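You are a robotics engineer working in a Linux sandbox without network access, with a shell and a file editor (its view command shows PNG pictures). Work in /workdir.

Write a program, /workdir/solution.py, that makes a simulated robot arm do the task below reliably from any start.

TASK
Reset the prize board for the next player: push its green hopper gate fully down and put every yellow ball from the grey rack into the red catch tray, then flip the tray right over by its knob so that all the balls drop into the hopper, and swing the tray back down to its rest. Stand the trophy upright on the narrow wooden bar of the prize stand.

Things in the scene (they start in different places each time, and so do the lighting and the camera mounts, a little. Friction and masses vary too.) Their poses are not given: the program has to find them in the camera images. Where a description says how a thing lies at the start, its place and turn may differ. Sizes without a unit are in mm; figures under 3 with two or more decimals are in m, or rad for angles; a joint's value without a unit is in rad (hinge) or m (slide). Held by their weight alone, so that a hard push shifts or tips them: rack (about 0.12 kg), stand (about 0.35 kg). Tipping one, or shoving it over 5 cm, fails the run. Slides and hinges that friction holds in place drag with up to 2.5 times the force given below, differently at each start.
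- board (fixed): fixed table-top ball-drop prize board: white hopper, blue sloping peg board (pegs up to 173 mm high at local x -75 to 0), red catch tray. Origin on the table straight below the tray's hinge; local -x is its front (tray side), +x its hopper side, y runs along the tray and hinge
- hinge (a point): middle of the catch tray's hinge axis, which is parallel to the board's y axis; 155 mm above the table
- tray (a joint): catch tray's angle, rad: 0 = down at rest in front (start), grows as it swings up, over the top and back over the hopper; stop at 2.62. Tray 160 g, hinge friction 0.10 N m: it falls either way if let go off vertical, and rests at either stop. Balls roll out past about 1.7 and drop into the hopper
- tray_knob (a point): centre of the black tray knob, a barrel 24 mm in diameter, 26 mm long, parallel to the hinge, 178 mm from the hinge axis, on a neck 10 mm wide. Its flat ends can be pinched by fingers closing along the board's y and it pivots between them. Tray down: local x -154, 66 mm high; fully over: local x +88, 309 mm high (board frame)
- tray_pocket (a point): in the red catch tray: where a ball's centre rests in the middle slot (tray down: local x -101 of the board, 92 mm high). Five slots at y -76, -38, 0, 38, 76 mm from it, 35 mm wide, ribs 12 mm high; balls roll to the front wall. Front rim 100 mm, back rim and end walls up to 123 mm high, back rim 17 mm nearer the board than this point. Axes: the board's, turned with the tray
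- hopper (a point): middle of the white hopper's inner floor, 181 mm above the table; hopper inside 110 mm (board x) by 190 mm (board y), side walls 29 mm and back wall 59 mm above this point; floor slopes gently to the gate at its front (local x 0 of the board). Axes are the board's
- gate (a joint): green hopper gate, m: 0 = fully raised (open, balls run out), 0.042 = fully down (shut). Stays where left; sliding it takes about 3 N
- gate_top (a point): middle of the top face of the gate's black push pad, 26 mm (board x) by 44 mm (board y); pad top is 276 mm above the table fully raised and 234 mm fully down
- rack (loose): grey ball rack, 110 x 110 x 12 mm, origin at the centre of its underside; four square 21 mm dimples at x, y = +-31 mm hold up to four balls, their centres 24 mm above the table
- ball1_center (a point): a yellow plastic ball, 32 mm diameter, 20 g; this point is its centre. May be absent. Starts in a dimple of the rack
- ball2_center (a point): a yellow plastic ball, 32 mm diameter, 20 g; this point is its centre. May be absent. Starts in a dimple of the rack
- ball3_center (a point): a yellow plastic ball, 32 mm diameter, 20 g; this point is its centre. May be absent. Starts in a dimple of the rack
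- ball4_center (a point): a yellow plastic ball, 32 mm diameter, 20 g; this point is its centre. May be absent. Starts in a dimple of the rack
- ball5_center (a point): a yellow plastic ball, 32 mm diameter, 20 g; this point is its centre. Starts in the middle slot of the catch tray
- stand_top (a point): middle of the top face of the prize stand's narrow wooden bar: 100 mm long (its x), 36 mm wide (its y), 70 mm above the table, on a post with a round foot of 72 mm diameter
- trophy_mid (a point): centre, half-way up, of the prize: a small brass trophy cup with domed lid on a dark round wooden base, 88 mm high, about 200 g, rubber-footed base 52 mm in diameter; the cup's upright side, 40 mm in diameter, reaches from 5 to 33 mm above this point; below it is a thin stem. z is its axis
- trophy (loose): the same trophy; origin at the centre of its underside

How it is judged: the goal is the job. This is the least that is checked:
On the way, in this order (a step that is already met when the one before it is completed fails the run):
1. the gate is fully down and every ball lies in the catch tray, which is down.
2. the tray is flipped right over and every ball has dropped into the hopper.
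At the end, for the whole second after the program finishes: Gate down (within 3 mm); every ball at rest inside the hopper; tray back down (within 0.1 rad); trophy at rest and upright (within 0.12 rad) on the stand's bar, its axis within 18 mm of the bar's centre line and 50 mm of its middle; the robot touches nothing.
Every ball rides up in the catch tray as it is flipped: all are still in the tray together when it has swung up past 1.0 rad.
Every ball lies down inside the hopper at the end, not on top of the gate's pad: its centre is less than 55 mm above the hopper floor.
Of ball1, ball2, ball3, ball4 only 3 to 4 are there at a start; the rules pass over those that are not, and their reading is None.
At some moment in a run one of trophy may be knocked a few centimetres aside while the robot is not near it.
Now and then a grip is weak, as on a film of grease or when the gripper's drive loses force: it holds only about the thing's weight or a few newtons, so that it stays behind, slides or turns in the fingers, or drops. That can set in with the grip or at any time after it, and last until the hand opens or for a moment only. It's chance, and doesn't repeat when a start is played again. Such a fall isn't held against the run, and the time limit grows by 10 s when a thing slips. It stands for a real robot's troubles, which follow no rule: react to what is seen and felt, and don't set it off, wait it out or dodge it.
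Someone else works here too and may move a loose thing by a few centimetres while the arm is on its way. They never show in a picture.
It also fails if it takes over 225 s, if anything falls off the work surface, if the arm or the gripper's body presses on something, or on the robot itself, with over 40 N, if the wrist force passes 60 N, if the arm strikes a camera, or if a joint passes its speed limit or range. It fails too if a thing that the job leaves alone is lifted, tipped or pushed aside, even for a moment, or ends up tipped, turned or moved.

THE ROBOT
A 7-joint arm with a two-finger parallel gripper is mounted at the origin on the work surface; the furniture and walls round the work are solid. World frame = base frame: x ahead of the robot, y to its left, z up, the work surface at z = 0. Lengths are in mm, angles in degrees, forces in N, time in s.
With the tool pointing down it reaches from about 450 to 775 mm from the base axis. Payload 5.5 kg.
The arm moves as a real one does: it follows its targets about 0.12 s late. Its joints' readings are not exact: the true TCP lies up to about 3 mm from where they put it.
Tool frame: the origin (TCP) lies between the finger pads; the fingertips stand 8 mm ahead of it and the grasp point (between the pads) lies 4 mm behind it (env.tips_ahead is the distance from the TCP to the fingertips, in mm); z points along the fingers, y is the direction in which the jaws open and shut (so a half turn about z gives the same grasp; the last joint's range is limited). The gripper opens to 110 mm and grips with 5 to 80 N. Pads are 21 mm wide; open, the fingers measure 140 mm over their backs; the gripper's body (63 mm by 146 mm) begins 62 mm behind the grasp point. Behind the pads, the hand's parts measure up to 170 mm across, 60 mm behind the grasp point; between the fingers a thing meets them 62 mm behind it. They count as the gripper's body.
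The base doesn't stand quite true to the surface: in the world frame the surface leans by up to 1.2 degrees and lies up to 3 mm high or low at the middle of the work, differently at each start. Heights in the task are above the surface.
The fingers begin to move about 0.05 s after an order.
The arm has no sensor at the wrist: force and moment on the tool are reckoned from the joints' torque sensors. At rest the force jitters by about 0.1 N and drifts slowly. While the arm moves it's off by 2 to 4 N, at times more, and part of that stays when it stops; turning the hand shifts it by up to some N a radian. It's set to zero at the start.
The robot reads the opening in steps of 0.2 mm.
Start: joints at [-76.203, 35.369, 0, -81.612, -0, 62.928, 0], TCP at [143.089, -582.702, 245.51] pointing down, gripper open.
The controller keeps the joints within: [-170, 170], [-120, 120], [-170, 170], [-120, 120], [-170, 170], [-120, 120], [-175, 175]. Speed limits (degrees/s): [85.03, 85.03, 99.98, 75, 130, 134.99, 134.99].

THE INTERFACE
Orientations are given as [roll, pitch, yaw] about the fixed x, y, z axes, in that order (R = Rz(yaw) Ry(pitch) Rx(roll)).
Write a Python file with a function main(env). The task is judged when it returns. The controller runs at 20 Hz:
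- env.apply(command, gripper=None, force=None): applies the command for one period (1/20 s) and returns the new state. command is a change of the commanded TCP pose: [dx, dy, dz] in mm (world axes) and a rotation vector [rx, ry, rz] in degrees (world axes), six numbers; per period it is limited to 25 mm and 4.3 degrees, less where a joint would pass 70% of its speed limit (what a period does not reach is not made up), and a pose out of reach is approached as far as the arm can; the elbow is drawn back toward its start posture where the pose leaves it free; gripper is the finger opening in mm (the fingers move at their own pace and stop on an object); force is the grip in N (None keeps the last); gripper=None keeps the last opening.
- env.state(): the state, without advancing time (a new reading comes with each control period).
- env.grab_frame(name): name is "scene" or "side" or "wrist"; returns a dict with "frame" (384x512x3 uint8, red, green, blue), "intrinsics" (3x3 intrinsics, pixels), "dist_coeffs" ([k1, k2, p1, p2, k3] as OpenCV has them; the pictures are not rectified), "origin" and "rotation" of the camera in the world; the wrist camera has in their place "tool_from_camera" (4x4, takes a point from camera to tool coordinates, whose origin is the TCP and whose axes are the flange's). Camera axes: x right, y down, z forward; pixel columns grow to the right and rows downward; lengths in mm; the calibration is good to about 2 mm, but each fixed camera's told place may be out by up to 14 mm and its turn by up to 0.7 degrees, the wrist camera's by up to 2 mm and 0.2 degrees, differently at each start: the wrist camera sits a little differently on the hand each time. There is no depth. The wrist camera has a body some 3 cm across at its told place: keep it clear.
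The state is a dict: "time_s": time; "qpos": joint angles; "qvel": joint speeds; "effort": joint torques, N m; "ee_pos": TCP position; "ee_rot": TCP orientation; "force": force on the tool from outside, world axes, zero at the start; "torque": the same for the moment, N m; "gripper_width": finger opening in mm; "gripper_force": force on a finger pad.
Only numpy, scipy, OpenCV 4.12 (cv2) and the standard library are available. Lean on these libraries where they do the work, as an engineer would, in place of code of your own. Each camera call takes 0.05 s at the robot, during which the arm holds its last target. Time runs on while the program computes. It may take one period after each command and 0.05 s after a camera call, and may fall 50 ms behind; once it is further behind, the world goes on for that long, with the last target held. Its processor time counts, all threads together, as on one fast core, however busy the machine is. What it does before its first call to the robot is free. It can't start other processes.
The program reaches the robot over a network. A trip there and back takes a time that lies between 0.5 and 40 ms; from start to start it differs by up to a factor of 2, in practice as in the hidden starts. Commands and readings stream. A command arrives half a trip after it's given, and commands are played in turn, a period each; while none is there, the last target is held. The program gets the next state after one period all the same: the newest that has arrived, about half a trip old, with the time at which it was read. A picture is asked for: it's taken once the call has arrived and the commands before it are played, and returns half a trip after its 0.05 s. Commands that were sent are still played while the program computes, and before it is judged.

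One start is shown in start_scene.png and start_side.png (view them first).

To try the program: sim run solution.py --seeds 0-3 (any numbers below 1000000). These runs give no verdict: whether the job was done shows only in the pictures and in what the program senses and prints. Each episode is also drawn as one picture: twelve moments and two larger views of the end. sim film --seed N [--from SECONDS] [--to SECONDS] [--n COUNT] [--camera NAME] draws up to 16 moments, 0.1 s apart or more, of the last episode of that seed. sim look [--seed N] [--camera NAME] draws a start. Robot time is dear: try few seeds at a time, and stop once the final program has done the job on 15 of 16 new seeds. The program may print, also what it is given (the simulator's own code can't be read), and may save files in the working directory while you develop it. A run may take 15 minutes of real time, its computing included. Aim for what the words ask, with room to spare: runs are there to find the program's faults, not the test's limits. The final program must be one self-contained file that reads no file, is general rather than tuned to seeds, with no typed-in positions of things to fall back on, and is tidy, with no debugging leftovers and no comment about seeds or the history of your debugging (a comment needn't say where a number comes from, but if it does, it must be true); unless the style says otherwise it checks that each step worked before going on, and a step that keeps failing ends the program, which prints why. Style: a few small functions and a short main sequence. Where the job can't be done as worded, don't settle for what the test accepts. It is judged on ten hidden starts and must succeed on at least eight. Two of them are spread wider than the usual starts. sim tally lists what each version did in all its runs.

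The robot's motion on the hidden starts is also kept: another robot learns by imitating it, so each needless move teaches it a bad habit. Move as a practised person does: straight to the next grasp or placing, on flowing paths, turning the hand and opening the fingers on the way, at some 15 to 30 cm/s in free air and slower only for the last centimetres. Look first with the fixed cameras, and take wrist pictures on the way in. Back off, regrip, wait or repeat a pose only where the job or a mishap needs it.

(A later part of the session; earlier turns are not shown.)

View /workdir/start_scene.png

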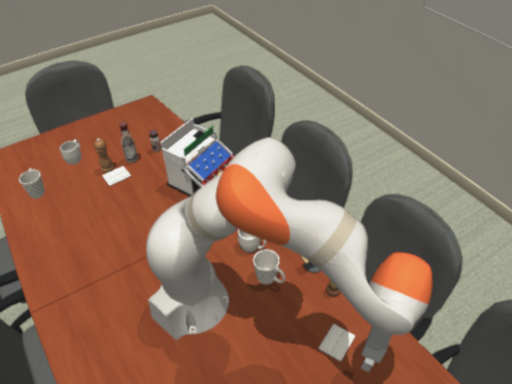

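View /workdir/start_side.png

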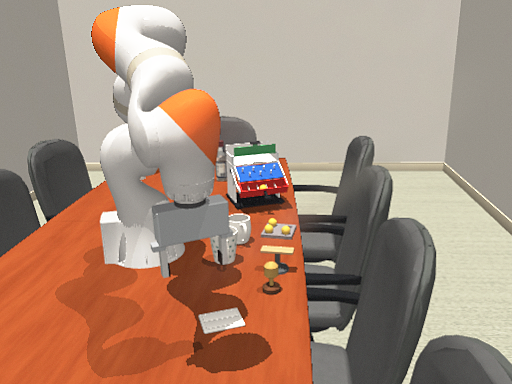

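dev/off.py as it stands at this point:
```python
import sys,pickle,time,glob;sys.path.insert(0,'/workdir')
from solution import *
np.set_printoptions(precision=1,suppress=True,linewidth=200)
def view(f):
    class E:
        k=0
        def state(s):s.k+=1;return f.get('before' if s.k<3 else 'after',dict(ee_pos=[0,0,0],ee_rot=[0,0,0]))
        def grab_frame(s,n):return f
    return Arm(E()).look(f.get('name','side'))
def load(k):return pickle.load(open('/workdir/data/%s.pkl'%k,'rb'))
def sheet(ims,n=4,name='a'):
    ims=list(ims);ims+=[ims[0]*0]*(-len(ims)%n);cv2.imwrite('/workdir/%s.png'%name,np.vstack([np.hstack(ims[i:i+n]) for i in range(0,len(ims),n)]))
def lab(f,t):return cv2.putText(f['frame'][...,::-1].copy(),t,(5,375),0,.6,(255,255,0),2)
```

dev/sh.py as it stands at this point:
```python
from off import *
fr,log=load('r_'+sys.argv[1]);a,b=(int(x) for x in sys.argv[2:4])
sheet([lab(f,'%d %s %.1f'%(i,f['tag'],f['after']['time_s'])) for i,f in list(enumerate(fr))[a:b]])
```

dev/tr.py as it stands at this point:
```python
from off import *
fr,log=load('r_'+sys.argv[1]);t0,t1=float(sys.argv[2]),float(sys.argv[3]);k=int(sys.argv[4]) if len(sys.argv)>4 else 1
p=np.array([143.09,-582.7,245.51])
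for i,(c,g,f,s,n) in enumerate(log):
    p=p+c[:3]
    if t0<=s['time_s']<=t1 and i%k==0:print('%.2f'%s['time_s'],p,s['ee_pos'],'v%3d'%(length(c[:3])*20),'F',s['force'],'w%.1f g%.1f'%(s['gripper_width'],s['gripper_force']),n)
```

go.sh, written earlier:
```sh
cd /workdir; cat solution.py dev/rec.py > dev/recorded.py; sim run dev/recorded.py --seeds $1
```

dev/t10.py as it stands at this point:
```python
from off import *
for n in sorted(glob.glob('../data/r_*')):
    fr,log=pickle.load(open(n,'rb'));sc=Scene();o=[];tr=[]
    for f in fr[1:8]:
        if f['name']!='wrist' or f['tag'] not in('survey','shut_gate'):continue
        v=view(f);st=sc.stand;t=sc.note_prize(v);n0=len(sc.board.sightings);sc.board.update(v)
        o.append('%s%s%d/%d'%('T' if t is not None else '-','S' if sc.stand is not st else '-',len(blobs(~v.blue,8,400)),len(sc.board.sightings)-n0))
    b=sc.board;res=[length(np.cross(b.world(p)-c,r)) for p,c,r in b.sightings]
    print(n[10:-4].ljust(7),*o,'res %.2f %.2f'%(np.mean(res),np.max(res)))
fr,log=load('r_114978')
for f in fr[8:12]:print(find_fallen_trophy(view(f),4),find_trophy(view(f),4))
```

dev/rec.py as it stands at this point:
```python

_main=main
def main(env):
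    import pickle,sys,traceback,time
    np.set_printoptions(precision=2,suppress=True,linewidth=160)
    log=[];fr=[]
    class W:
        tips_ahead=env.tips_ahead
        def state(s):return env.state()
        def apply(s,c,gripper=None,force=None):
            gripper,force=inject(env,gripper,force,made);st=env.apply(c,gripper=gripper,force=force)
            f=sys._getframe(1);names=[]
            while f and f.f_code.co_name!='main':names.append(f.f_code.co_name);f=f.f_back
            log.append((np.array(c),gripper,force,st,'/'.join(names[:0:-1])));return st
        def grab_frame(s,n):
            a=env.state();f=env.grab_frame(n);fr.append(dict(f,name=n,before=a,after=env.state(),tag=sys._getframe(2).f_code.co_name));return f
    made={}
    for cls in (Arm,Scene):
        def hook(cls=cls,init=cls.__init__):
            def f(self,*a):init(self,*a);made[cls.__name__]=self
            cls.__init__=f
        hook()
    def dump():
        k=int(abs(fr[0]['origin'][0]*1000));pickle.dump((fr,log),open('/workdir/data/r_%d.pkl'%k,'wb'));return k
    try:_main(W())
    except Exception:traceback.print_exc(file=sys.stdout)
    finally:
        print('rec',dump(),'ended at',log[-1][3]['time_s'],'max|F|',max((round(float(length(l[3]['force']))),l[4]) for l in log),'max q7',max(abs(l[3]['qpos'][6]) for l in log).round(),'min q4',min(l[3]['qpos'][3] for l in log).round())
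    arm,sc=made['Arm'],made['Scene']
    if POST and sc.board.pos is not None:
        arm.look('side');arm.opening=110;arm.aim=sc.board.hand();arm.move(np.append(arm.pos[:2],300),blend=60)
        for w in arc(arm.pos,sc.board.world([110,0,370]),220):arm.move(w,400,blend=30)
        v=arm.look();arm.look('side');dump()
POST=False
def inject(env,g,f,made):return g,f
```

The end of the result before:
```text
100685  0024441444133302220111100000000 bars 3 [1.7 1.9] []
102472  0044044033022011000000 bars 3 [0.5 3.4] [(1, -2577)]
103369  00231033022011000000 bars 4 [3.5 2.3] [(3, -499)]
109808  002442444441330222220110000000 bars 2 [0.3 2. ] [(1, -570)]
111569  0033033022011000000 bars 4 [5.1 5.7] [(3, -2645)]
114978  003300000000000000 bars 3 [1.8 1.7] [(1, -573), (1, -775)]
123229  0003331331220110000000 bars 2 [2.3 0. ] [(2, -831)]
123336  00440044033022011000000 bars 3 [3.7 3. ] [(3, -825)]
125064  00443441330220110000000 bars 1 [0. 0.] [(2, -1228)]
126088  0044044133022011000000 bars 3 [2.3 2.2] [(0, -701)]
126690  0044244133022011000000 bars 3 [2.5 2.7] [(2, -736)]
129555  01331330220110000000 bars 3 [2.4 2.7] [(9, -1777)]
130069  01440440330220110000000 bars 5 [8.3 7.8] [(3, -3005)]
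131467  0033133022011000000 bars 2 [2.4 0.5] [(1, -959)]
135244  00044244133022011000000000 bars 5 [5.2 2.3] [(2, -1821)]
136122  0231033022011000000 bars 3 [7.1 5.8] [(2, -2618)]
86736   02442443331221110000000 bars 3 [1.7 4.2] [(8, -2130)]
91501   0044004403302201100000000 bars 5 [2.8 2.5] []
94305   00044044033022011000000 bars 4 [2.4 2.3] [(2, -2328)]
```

```bash
cd /workdir/dev; mkdir -p ../data/old; mv ../data/r_* ../data/old/; sed -i "s/^POST=False/POST=True/; s/arm.look('side');arm.opening=110/arm.hold(1);arm.look();arm.look('side');arm.opening=110/; s/v=arm.look();arm.look('side');dump()/v=arm.look();dump()/" rec.py; cat > ver.py <<'E'
from off import *
import os
ims=[]
for n in sorted(glob.glob('../data/r_*'),key=os.path.getmtime)[-int(sys.argv[1]):]:
    fr,log=pickle.load(open(n,'rb'));sc=Scene()
    for f in fr:
        if f['tag'] in('survey','shut_gate') and f['name']=='wrist':v=view(f);sc.board.update(v);sc.note_prize(v)
    v=view(fr[-3]);t=find_trophy(v,70)
    if t:
        s=track_bar(v,sc.stand._replace(pos=np.append(sc.stand.pos[:2],t.pos[2]-70)),t.pos);print(n[10:-4],'trophy off bar centre',turn('z',-s.yaw).apply(t.pos-s.pos)[:2],'z',t.pos[2].round(),'n0',max(len(Scene().note_balls(view(f))) for f in fr[1:9]))
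    ims+=[cv2.resize(fr[-2]['frame'][130:330,170:340,::-1],(326,384)),lab(fr[-1],n[10:-4])[:,90:416]]
sheet(ims,6)
E
sh go.sh 100-105 | grep -v drawn; python3 ver.py 6
```

View /workdir/a.png

```text
seed 100: ran (43.05 s, 0.2 s of it while the program computed)
  peaks (forces smoothed over 0.04 s; joint_speed as a share of its limit): {'wrist_N': 32.61, 'joint_speed': 0.43}; upsets: ['trophy knocked at 15.5 s']
  printed:
    Done.
    rec 115572 ended at 36.9333 max|F| (36, 'return_balls/flip_tray/swing/feel/recoil') max q7 142.0 min q4 -118.0
seed 101: ran (44.32 s, 0.06 s of it while the program computed)
  peaks (forces smoothed over 0.04 s; joint_speed as a share of its limit): {'wrist_N': 23.58, 'joint_speed': 0.52}; upsets: ['trophy knocked at 25.8 s']
  printed:
    Done.
    rec 113670 ended at 38.5583 max|F| (26, 'return_balls/flip_tray/swing/feel/recoil') max q7 130.0 min q4 -119.0
seed 102: ran (44.8 s, 0.13 s of it while the program computed)
  peaks (forces smoothed over 0.04 s; joint_speed as a share of its limit): {'wrist_N': 25.46, 'joint_speed': 0.5}; upsets: ['trophy was moved 26 mm at 7.8 s']
  printed:
    Done.
    rec 136333 ended at 39.375 max|F| (30, 'place_trophy/set_trophy_down/feel/recoil') max q7 137.0 min q4 -119.0
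seed 103: ran (46.59 s, 0.11 s of it while the program computed)
  peaks (forces smoothed over 0.04 s; joint_speed as a share of its limit): {'wrist_N': 26.03, 'joint_speed': 0.45}; upsets: ['trophy was moved 18 mm at 15.0 s', 'trophy knocked at 28.2 s']
  printed:
    Done.
    rec 108449 ended at 40.425 max|F| (31, 'return_balls/flip_tray/pinch_knob/grasp/grip/hold') max q7 139.0 min q4 -119.0
seed 104: ran (50.63 s)
  peaks (forces smoothed over 0.04 s; joint_speed as a share of its limit): {'wrist_N': 27.55, 'joint_speed': 0.69}; upsets: ['trophy knocked at 23.9 s']
  printed:
    The trophy is not on the bar yet; looking for it.
    Stopped: the trophy or its stand is not to be seen on the table
    rec 131790 ended at 44.575 max|F| (32, 'return_balls/flip_tray/swing/feel/move') max q7 149.0 min q4 -119.0
seed 105: ran (44.06 s)
  peaks (forces smoothed over 0.04 s; joint_speed as a share of its limit): {'wrist_N': 25.94, 'joint_speed': 0.44}; upsets: ['trophy was moved 29 mm at 19.3 s', 'trophy knocked at 40.0 s']
  printed:
    Done.
    rec 126843 ended at 38.1917 max|F| (29, 'return_balls/flip_tray/swing/feel/recoil') max q7 141.0 min q4 -119.0
6 run
136333 trophy off bar centre [-0.9 -1.7] z 64.0 n0 4
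113670 trophy off bar centre [ 4.  -5.5] z 73.0 n0 4
108449 trophy off bar centre [-0.4 -0.9] z 68.0 n0 3
115572 trophy off bar centre [-1.5 -0.1] z 72.0 n0 3
126843 trophy off bar centre [0.2 0.1] z 74.0 n0 3
```

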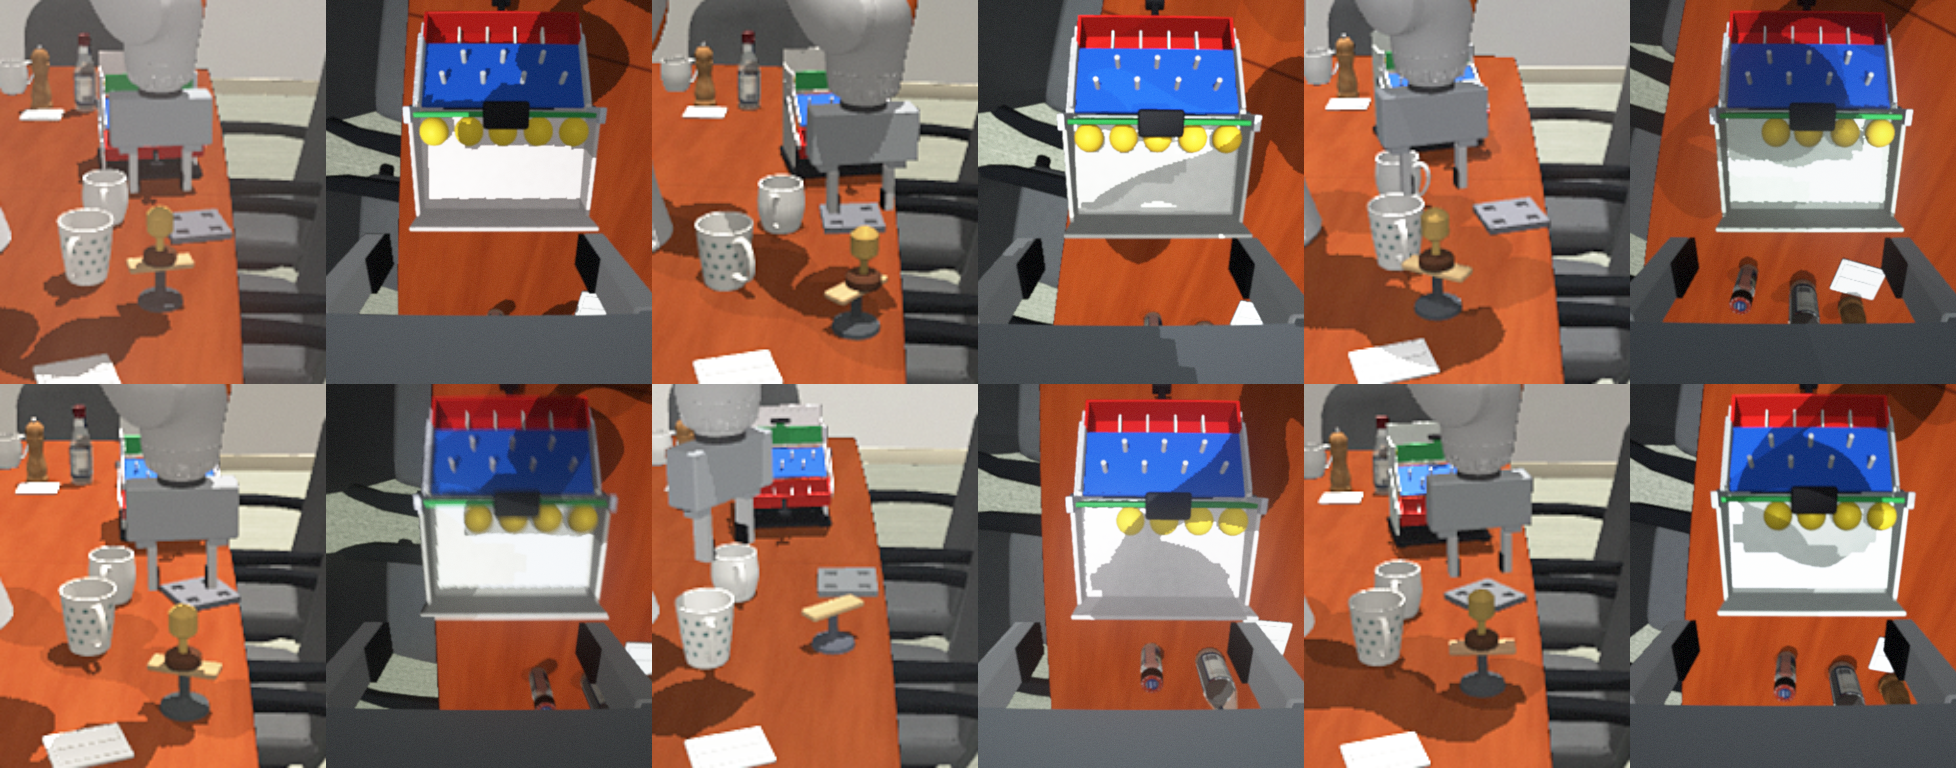

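```bash
cd /workdir; sim film --seed 104 --from 23.7 --to 25.1 --n 8 --camera side; cd dev; python3 sh.py 131790 16 28; python3 tr.py 131790 33 45 6 | cut -c1-150; python3 sh.py 131790 16 28; cp ../a.png ../b.png;  python3 sh.py 113670 18 26
```

View /workdir/pics/part_4_104.png

View /workdir/b.png

View /workdir/a.png

```text
picture: /workdir/pics/part_4_104.png
33.23 [448.7  84.2 179.2] [446.  113.8 181.5] v266 F [2.3 0.  0.7] w62.0 g0.0 place_trophy/pick_trophy/move
33.52 [442.    3.5 177. ] [444.9  34.3 177.8] v270 F [-2.  -0.2 -0.5] w62.0 g0.0 place_trophy/pick_trophy/move
33.83 [435.3 -77.2 174.9] [438.2 -46.3 175.7] v269 F [-0.4  0.2  1.3] w62.0 g0.0 place_trophy/pick_trophy/move
34.12 [ 404.5 -149.9  167.9] [ 419.9 -123.4  171.2] v270 F [0.9 0.1 0.4] w62.0 g0.0 place_trophy/pick_trophy/close_in/move
34.42 [ 363.7 -219.3  158.9] [ 379.6 -193.   162.3] v270 F [ 0.3 -0.1  0.1] w62.0 g0.0 place_trophy/pick_trophy/close_in/move
34.79 [ 322.2 -286.   149.2] [ 332.7 -272.2  152. ] v243 F [ 0.4 -0.9  0.2] w62.0 g0.0 place_trophy/pick_trophy/close_in/move
35.09 [ 261.4 -292.7  121.9] [ 285.9 -298.5  134.1] v266 F [-1.  -1.1  0.4] w62.0 g0.0 place_trophy/pick_trophy/close_in/move
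35.46 [ 243.2 -283.7  112.2] [ 243.4 -283.9  112.3] v  0 F [-0.   0.5 -0.1] w62.0 g0.0 place_trophy/pick_trophy/grasp/align/hold
35.76 [ 243.2 -283.7  112.2] [ 243.1 -283.7  112.2] v  0 F [ 0.4 -0.4 -1.7] w62.0 g0.0 place_trophy/pick_trophy/grasp/align/hold
36.06 [ 243.2 -283.7  112.2] [ 243.1 -283.7  112.2] v  0 F [1.2 0.5 1.1] w62.0 g0.0 place_trophy/pick_trophy/grasp/align/hold
36.36 [ 243.2 -283.7  112.2] [ 243.1 -283.7  112.2] v  0 F [ 1.2  1.  -0.5] w62.0 g0.0 place_trophy/pick_trophy/grasp/align/hold
36.66 [ 237.  -280.2   81.5] [ 239.7 -281.8   94.7] v120 F [0.1 1.7 1. ] w62.0 g0.0 place_trophy/pick_trophy/grasp/lower/move
36.96 [ 231.7 -277.2   55.5] [ 233.  -277.9   61.8] v 28 F [-0.3  0.9 -0.1] w62.0 g0.3 place_trophy/pick_trophy/grasp/lower/move
37.26 [ 231.7 -277.2   55.4] [ 231.7 -277.2   55.4] v  0 F [-5.3 -3.3  7.6] w39.4 g12.6 place_trophy/pick_trophy/grasp/grip/hold
37.56 [ 231.7 -277.2   86.3] [ 231.6 -277.1   69.4] v144 F [ 0.2  1.5 -4.7] w39.4 g16.9 place_trophy/pick_trophy/move
37.86 [ 261.7 -264.6  129.5] [ 248.7 -270.2  113. ] v189 F [-1.9 -0.4 -2.7] w39.4 g16.9 place_trophy/set_trophy_down/move
38.16 [ 302.3 -247.5  158.8] [ 284.5 -255.3  153. ] v188 F [-1.9  0.1 -0.3] w39.4 g16.9 place_trophy/set_trophy_down/move
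38.46 [ 354.8 -225.4  160.1] [ 334.6 -234.   159.5] v189 F [-0.7  1.5 -2.4] w39.4 g16.9 place_trophy/set_trophy_down/move
38.76 [ 397.9 -207.3  161.1] [ 385.  -212.8  160.8] v 93 F [ 1.3  1.9 -2.6] w39.4 g16.9 place_trophy/set_trophy_down/move
39.12 [ 400.6 -204.3  135.6] [ 401.3 -204.2  145.9] v 71 F [ 0.4  1.3 -1.9] w39.4 g16.9 place_trophy/set_trophy_down/feel/move
39.42 [ 400.6 -204.3  131.2] [ 400.5 -204.3  132.6] v 11 F [ 0.4  1.3 -1.3] w39.4 g16.9 place_trophy/set_trophy_down/feel/move
39.72 [ 400.6 -204.3  128.5] [ 400.5 -204.3  129.3] v  6 F [-0.1  2.3 -1.5] w39.4 g16.9 place_trophy/set_trophy_down/feel/move
40.02 [ 400.6 -204.3  128. ] [ 400.8 -204.5  127.4] v 24 F [ 0.4 -0.2 10.8] w39.4 g16.9 place_trophy/set_trophy_down/feel/recoil
40.32 [ 400.6 -204.3  153. ] [ 400.4 -204.3  135.5] v199 F [ 0.5  1.3 -2.2] w61.7 g0.0 place_trophy/set_trophy_down/move
40.62 [ 400.6 -204.3  190.2] [ 400.8 -204.5  181.2] v 49 F [1.  0.4 0.1] w62.0 g0.0 place_trophy/set_trophy_down/move
40.98 [ 400.6 -204.3  230.2] [ 400.5 -204.3  208.2] v203 F [-0.1  0.6 -1.5] w62.0 g0.0 place_trophy/search_prize/move
41.28 [ 400.6 -204.3  259.9] [ 400.8 -204.5  253.8] v 23 F [-0.6  0.2  1.2] w62.0 g0.0 place_trophy/search_prize/move
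41.65 [ 412.4 -168.8  260.1] [ 405.2 -190.8  260.1] v249 F [-1.4 -0.8 -0.6] w62.0 g0.0 place_trophy/search_prize/move
41.95 [435.5 -99.7 260. ] [ 428.  -122.9  260.1] v185 F [0.6 1.3 0.9] w62.0 g0.0 place_trophy/search_prize/move
42.25 [443.1 -76.8 260. ] [441.8 -80.7 260. ] v  6 F [ 0.4  1.2 -0.8] w62.0 g0.0 place_trophy/search_prize/move
42.61 [ 420.6 -120.7  260. ] [432.9 -96.8 260. ] v270 F [1.5 3.5 0.1] w62.0 g0.0 place_trophy/search_prize/move
42.91 [ 383.8 -192.9  260. ] [ 398.2 -165.5  260. ] v269 F [ 1.3  2.2 -0.4] w62.0 g0.0 place_trophy/search_prize/move
43.21 [ 347.  -265.1  260. ] [ 361.5 -237.6  260. ] v270 F [-0.1  0.8  0.2] w62.0 g0.0 place_trophy/search_prize/move
43.51 [ 324.5 -309.4  260. ] [ 330.9 -297.1  260. ] v 90 F [ 0.  -0.3  0.3] w62.0 g0.0 place_trophy/search_prize/move
43.88 [ 310.  -323.1  260. ] [ 319.8 -315.6  260. ] v153 F [1.7 2.4 0.5] w62.0 g0.0 place_trophy/search_prize/move
44.17 [ 249.8 -368.7  260. ] [ 273.5 -351.2  260. ] v243 F [-0.2  0.9 -0.4] w62.0 g0.0 place_trophy/search_prize/move
44.48 [ 216.8 -393.7  260. ] [ 225.3 -387.4  260. ] v 63 F [-0.4  1.8  0.4] w62.0 g0.0 place_trophy/search_prize/move
44.84 [ 215.2 -394.9  260. ] [ 215.3 -394.8  260. ] v  0 F [ 0.9  0.8 -1. ] w62.0 g0.0 hold
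```

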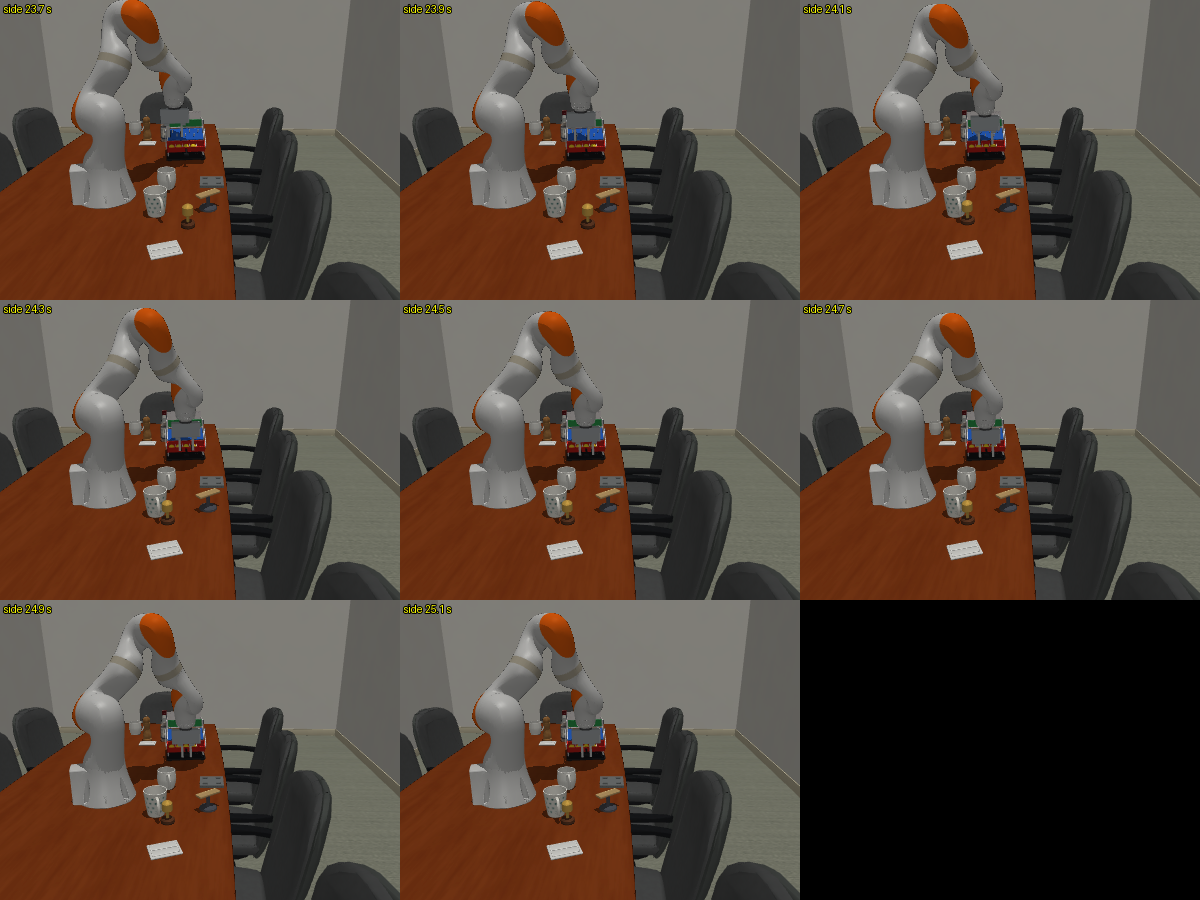

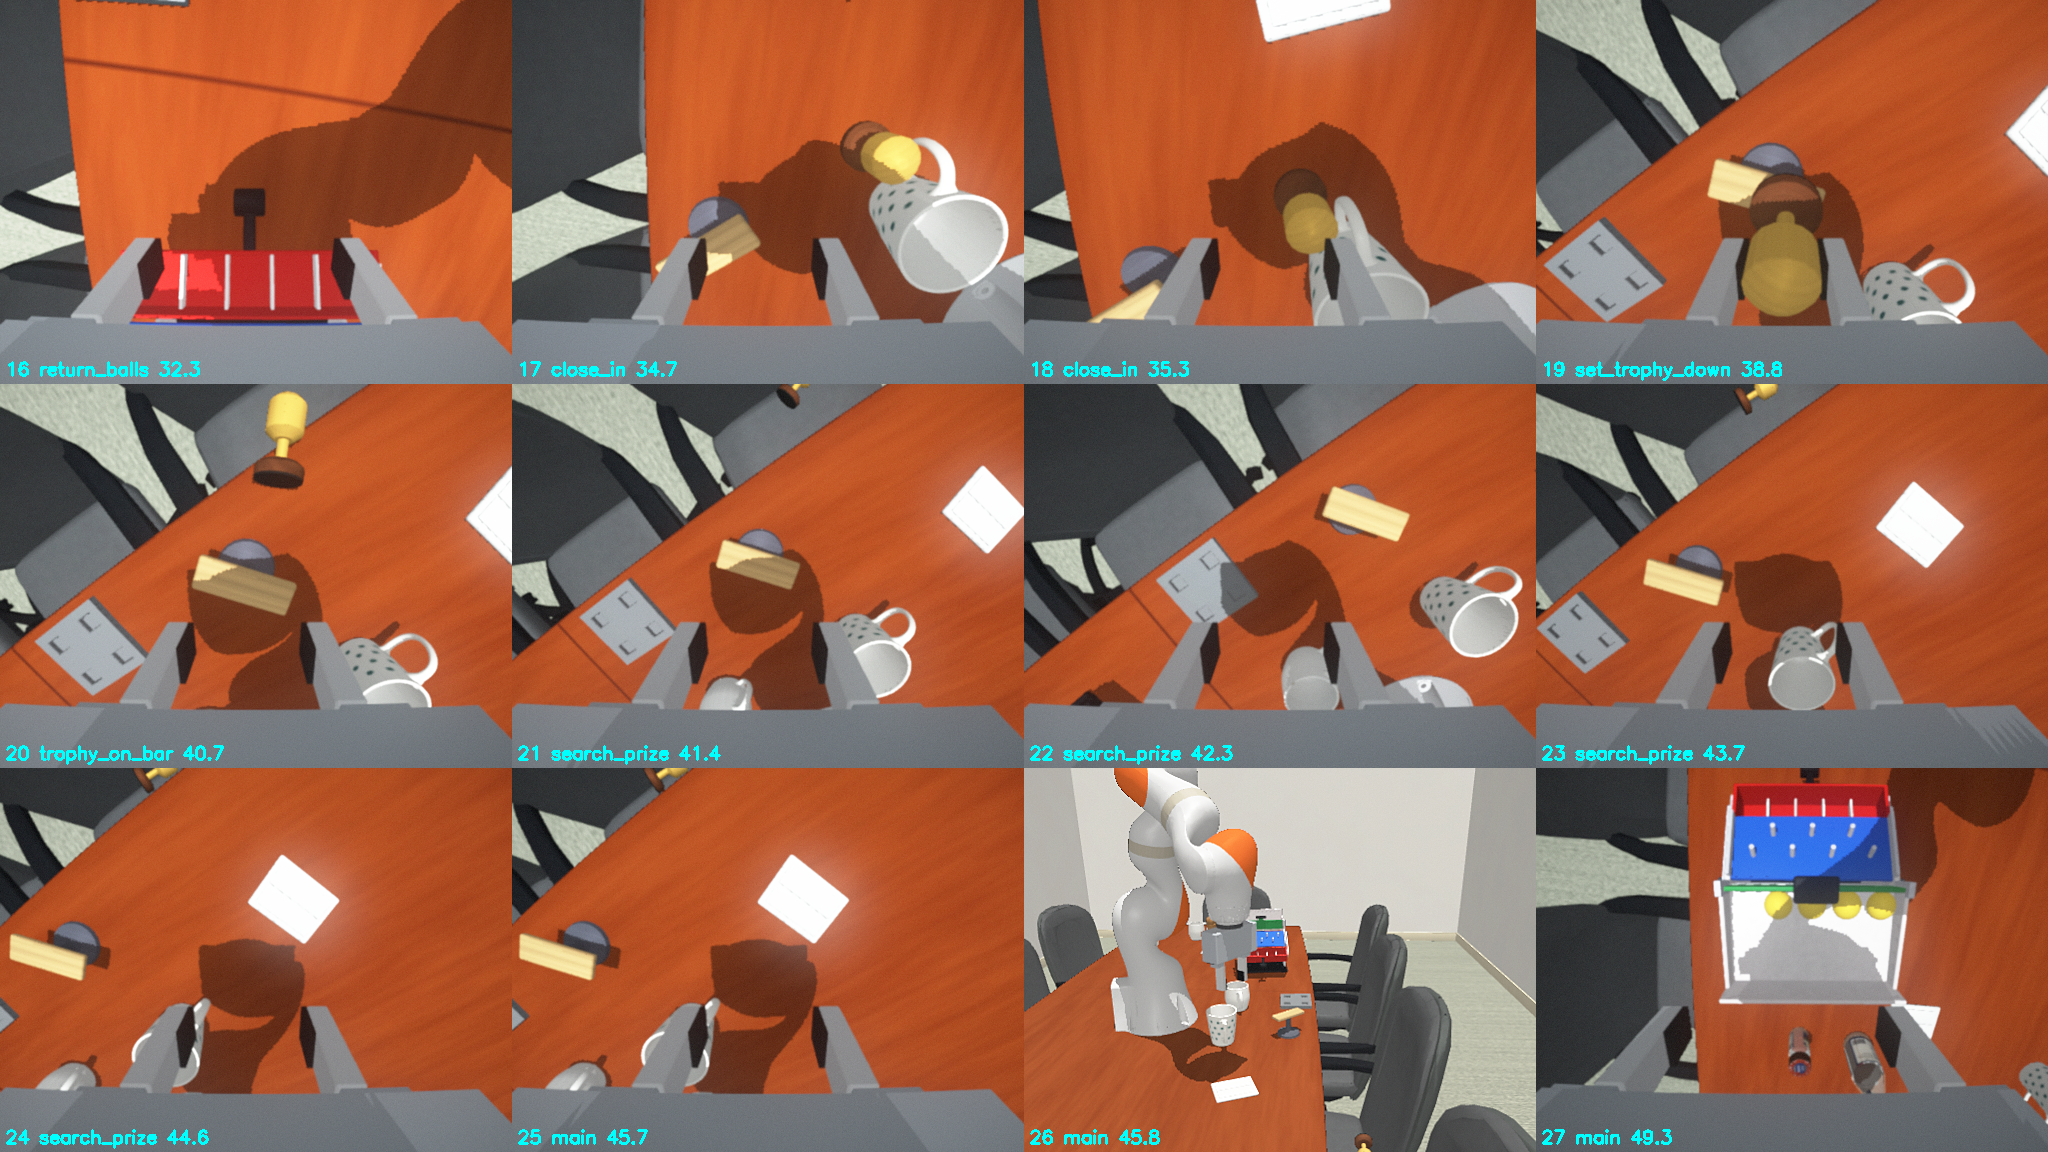

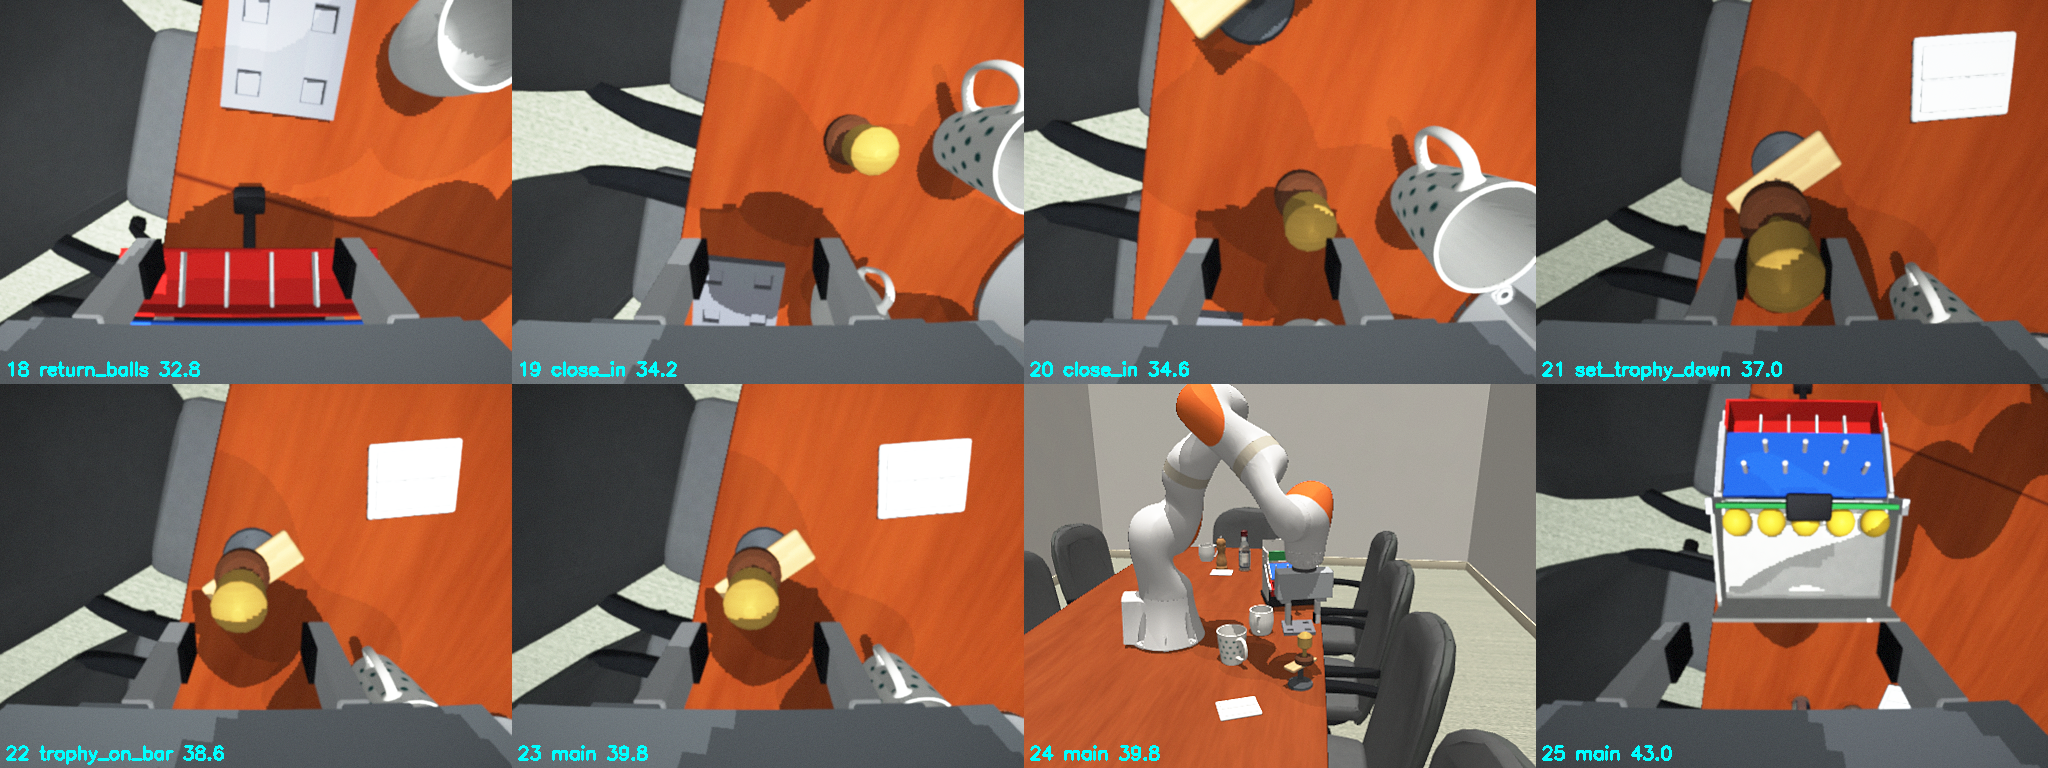

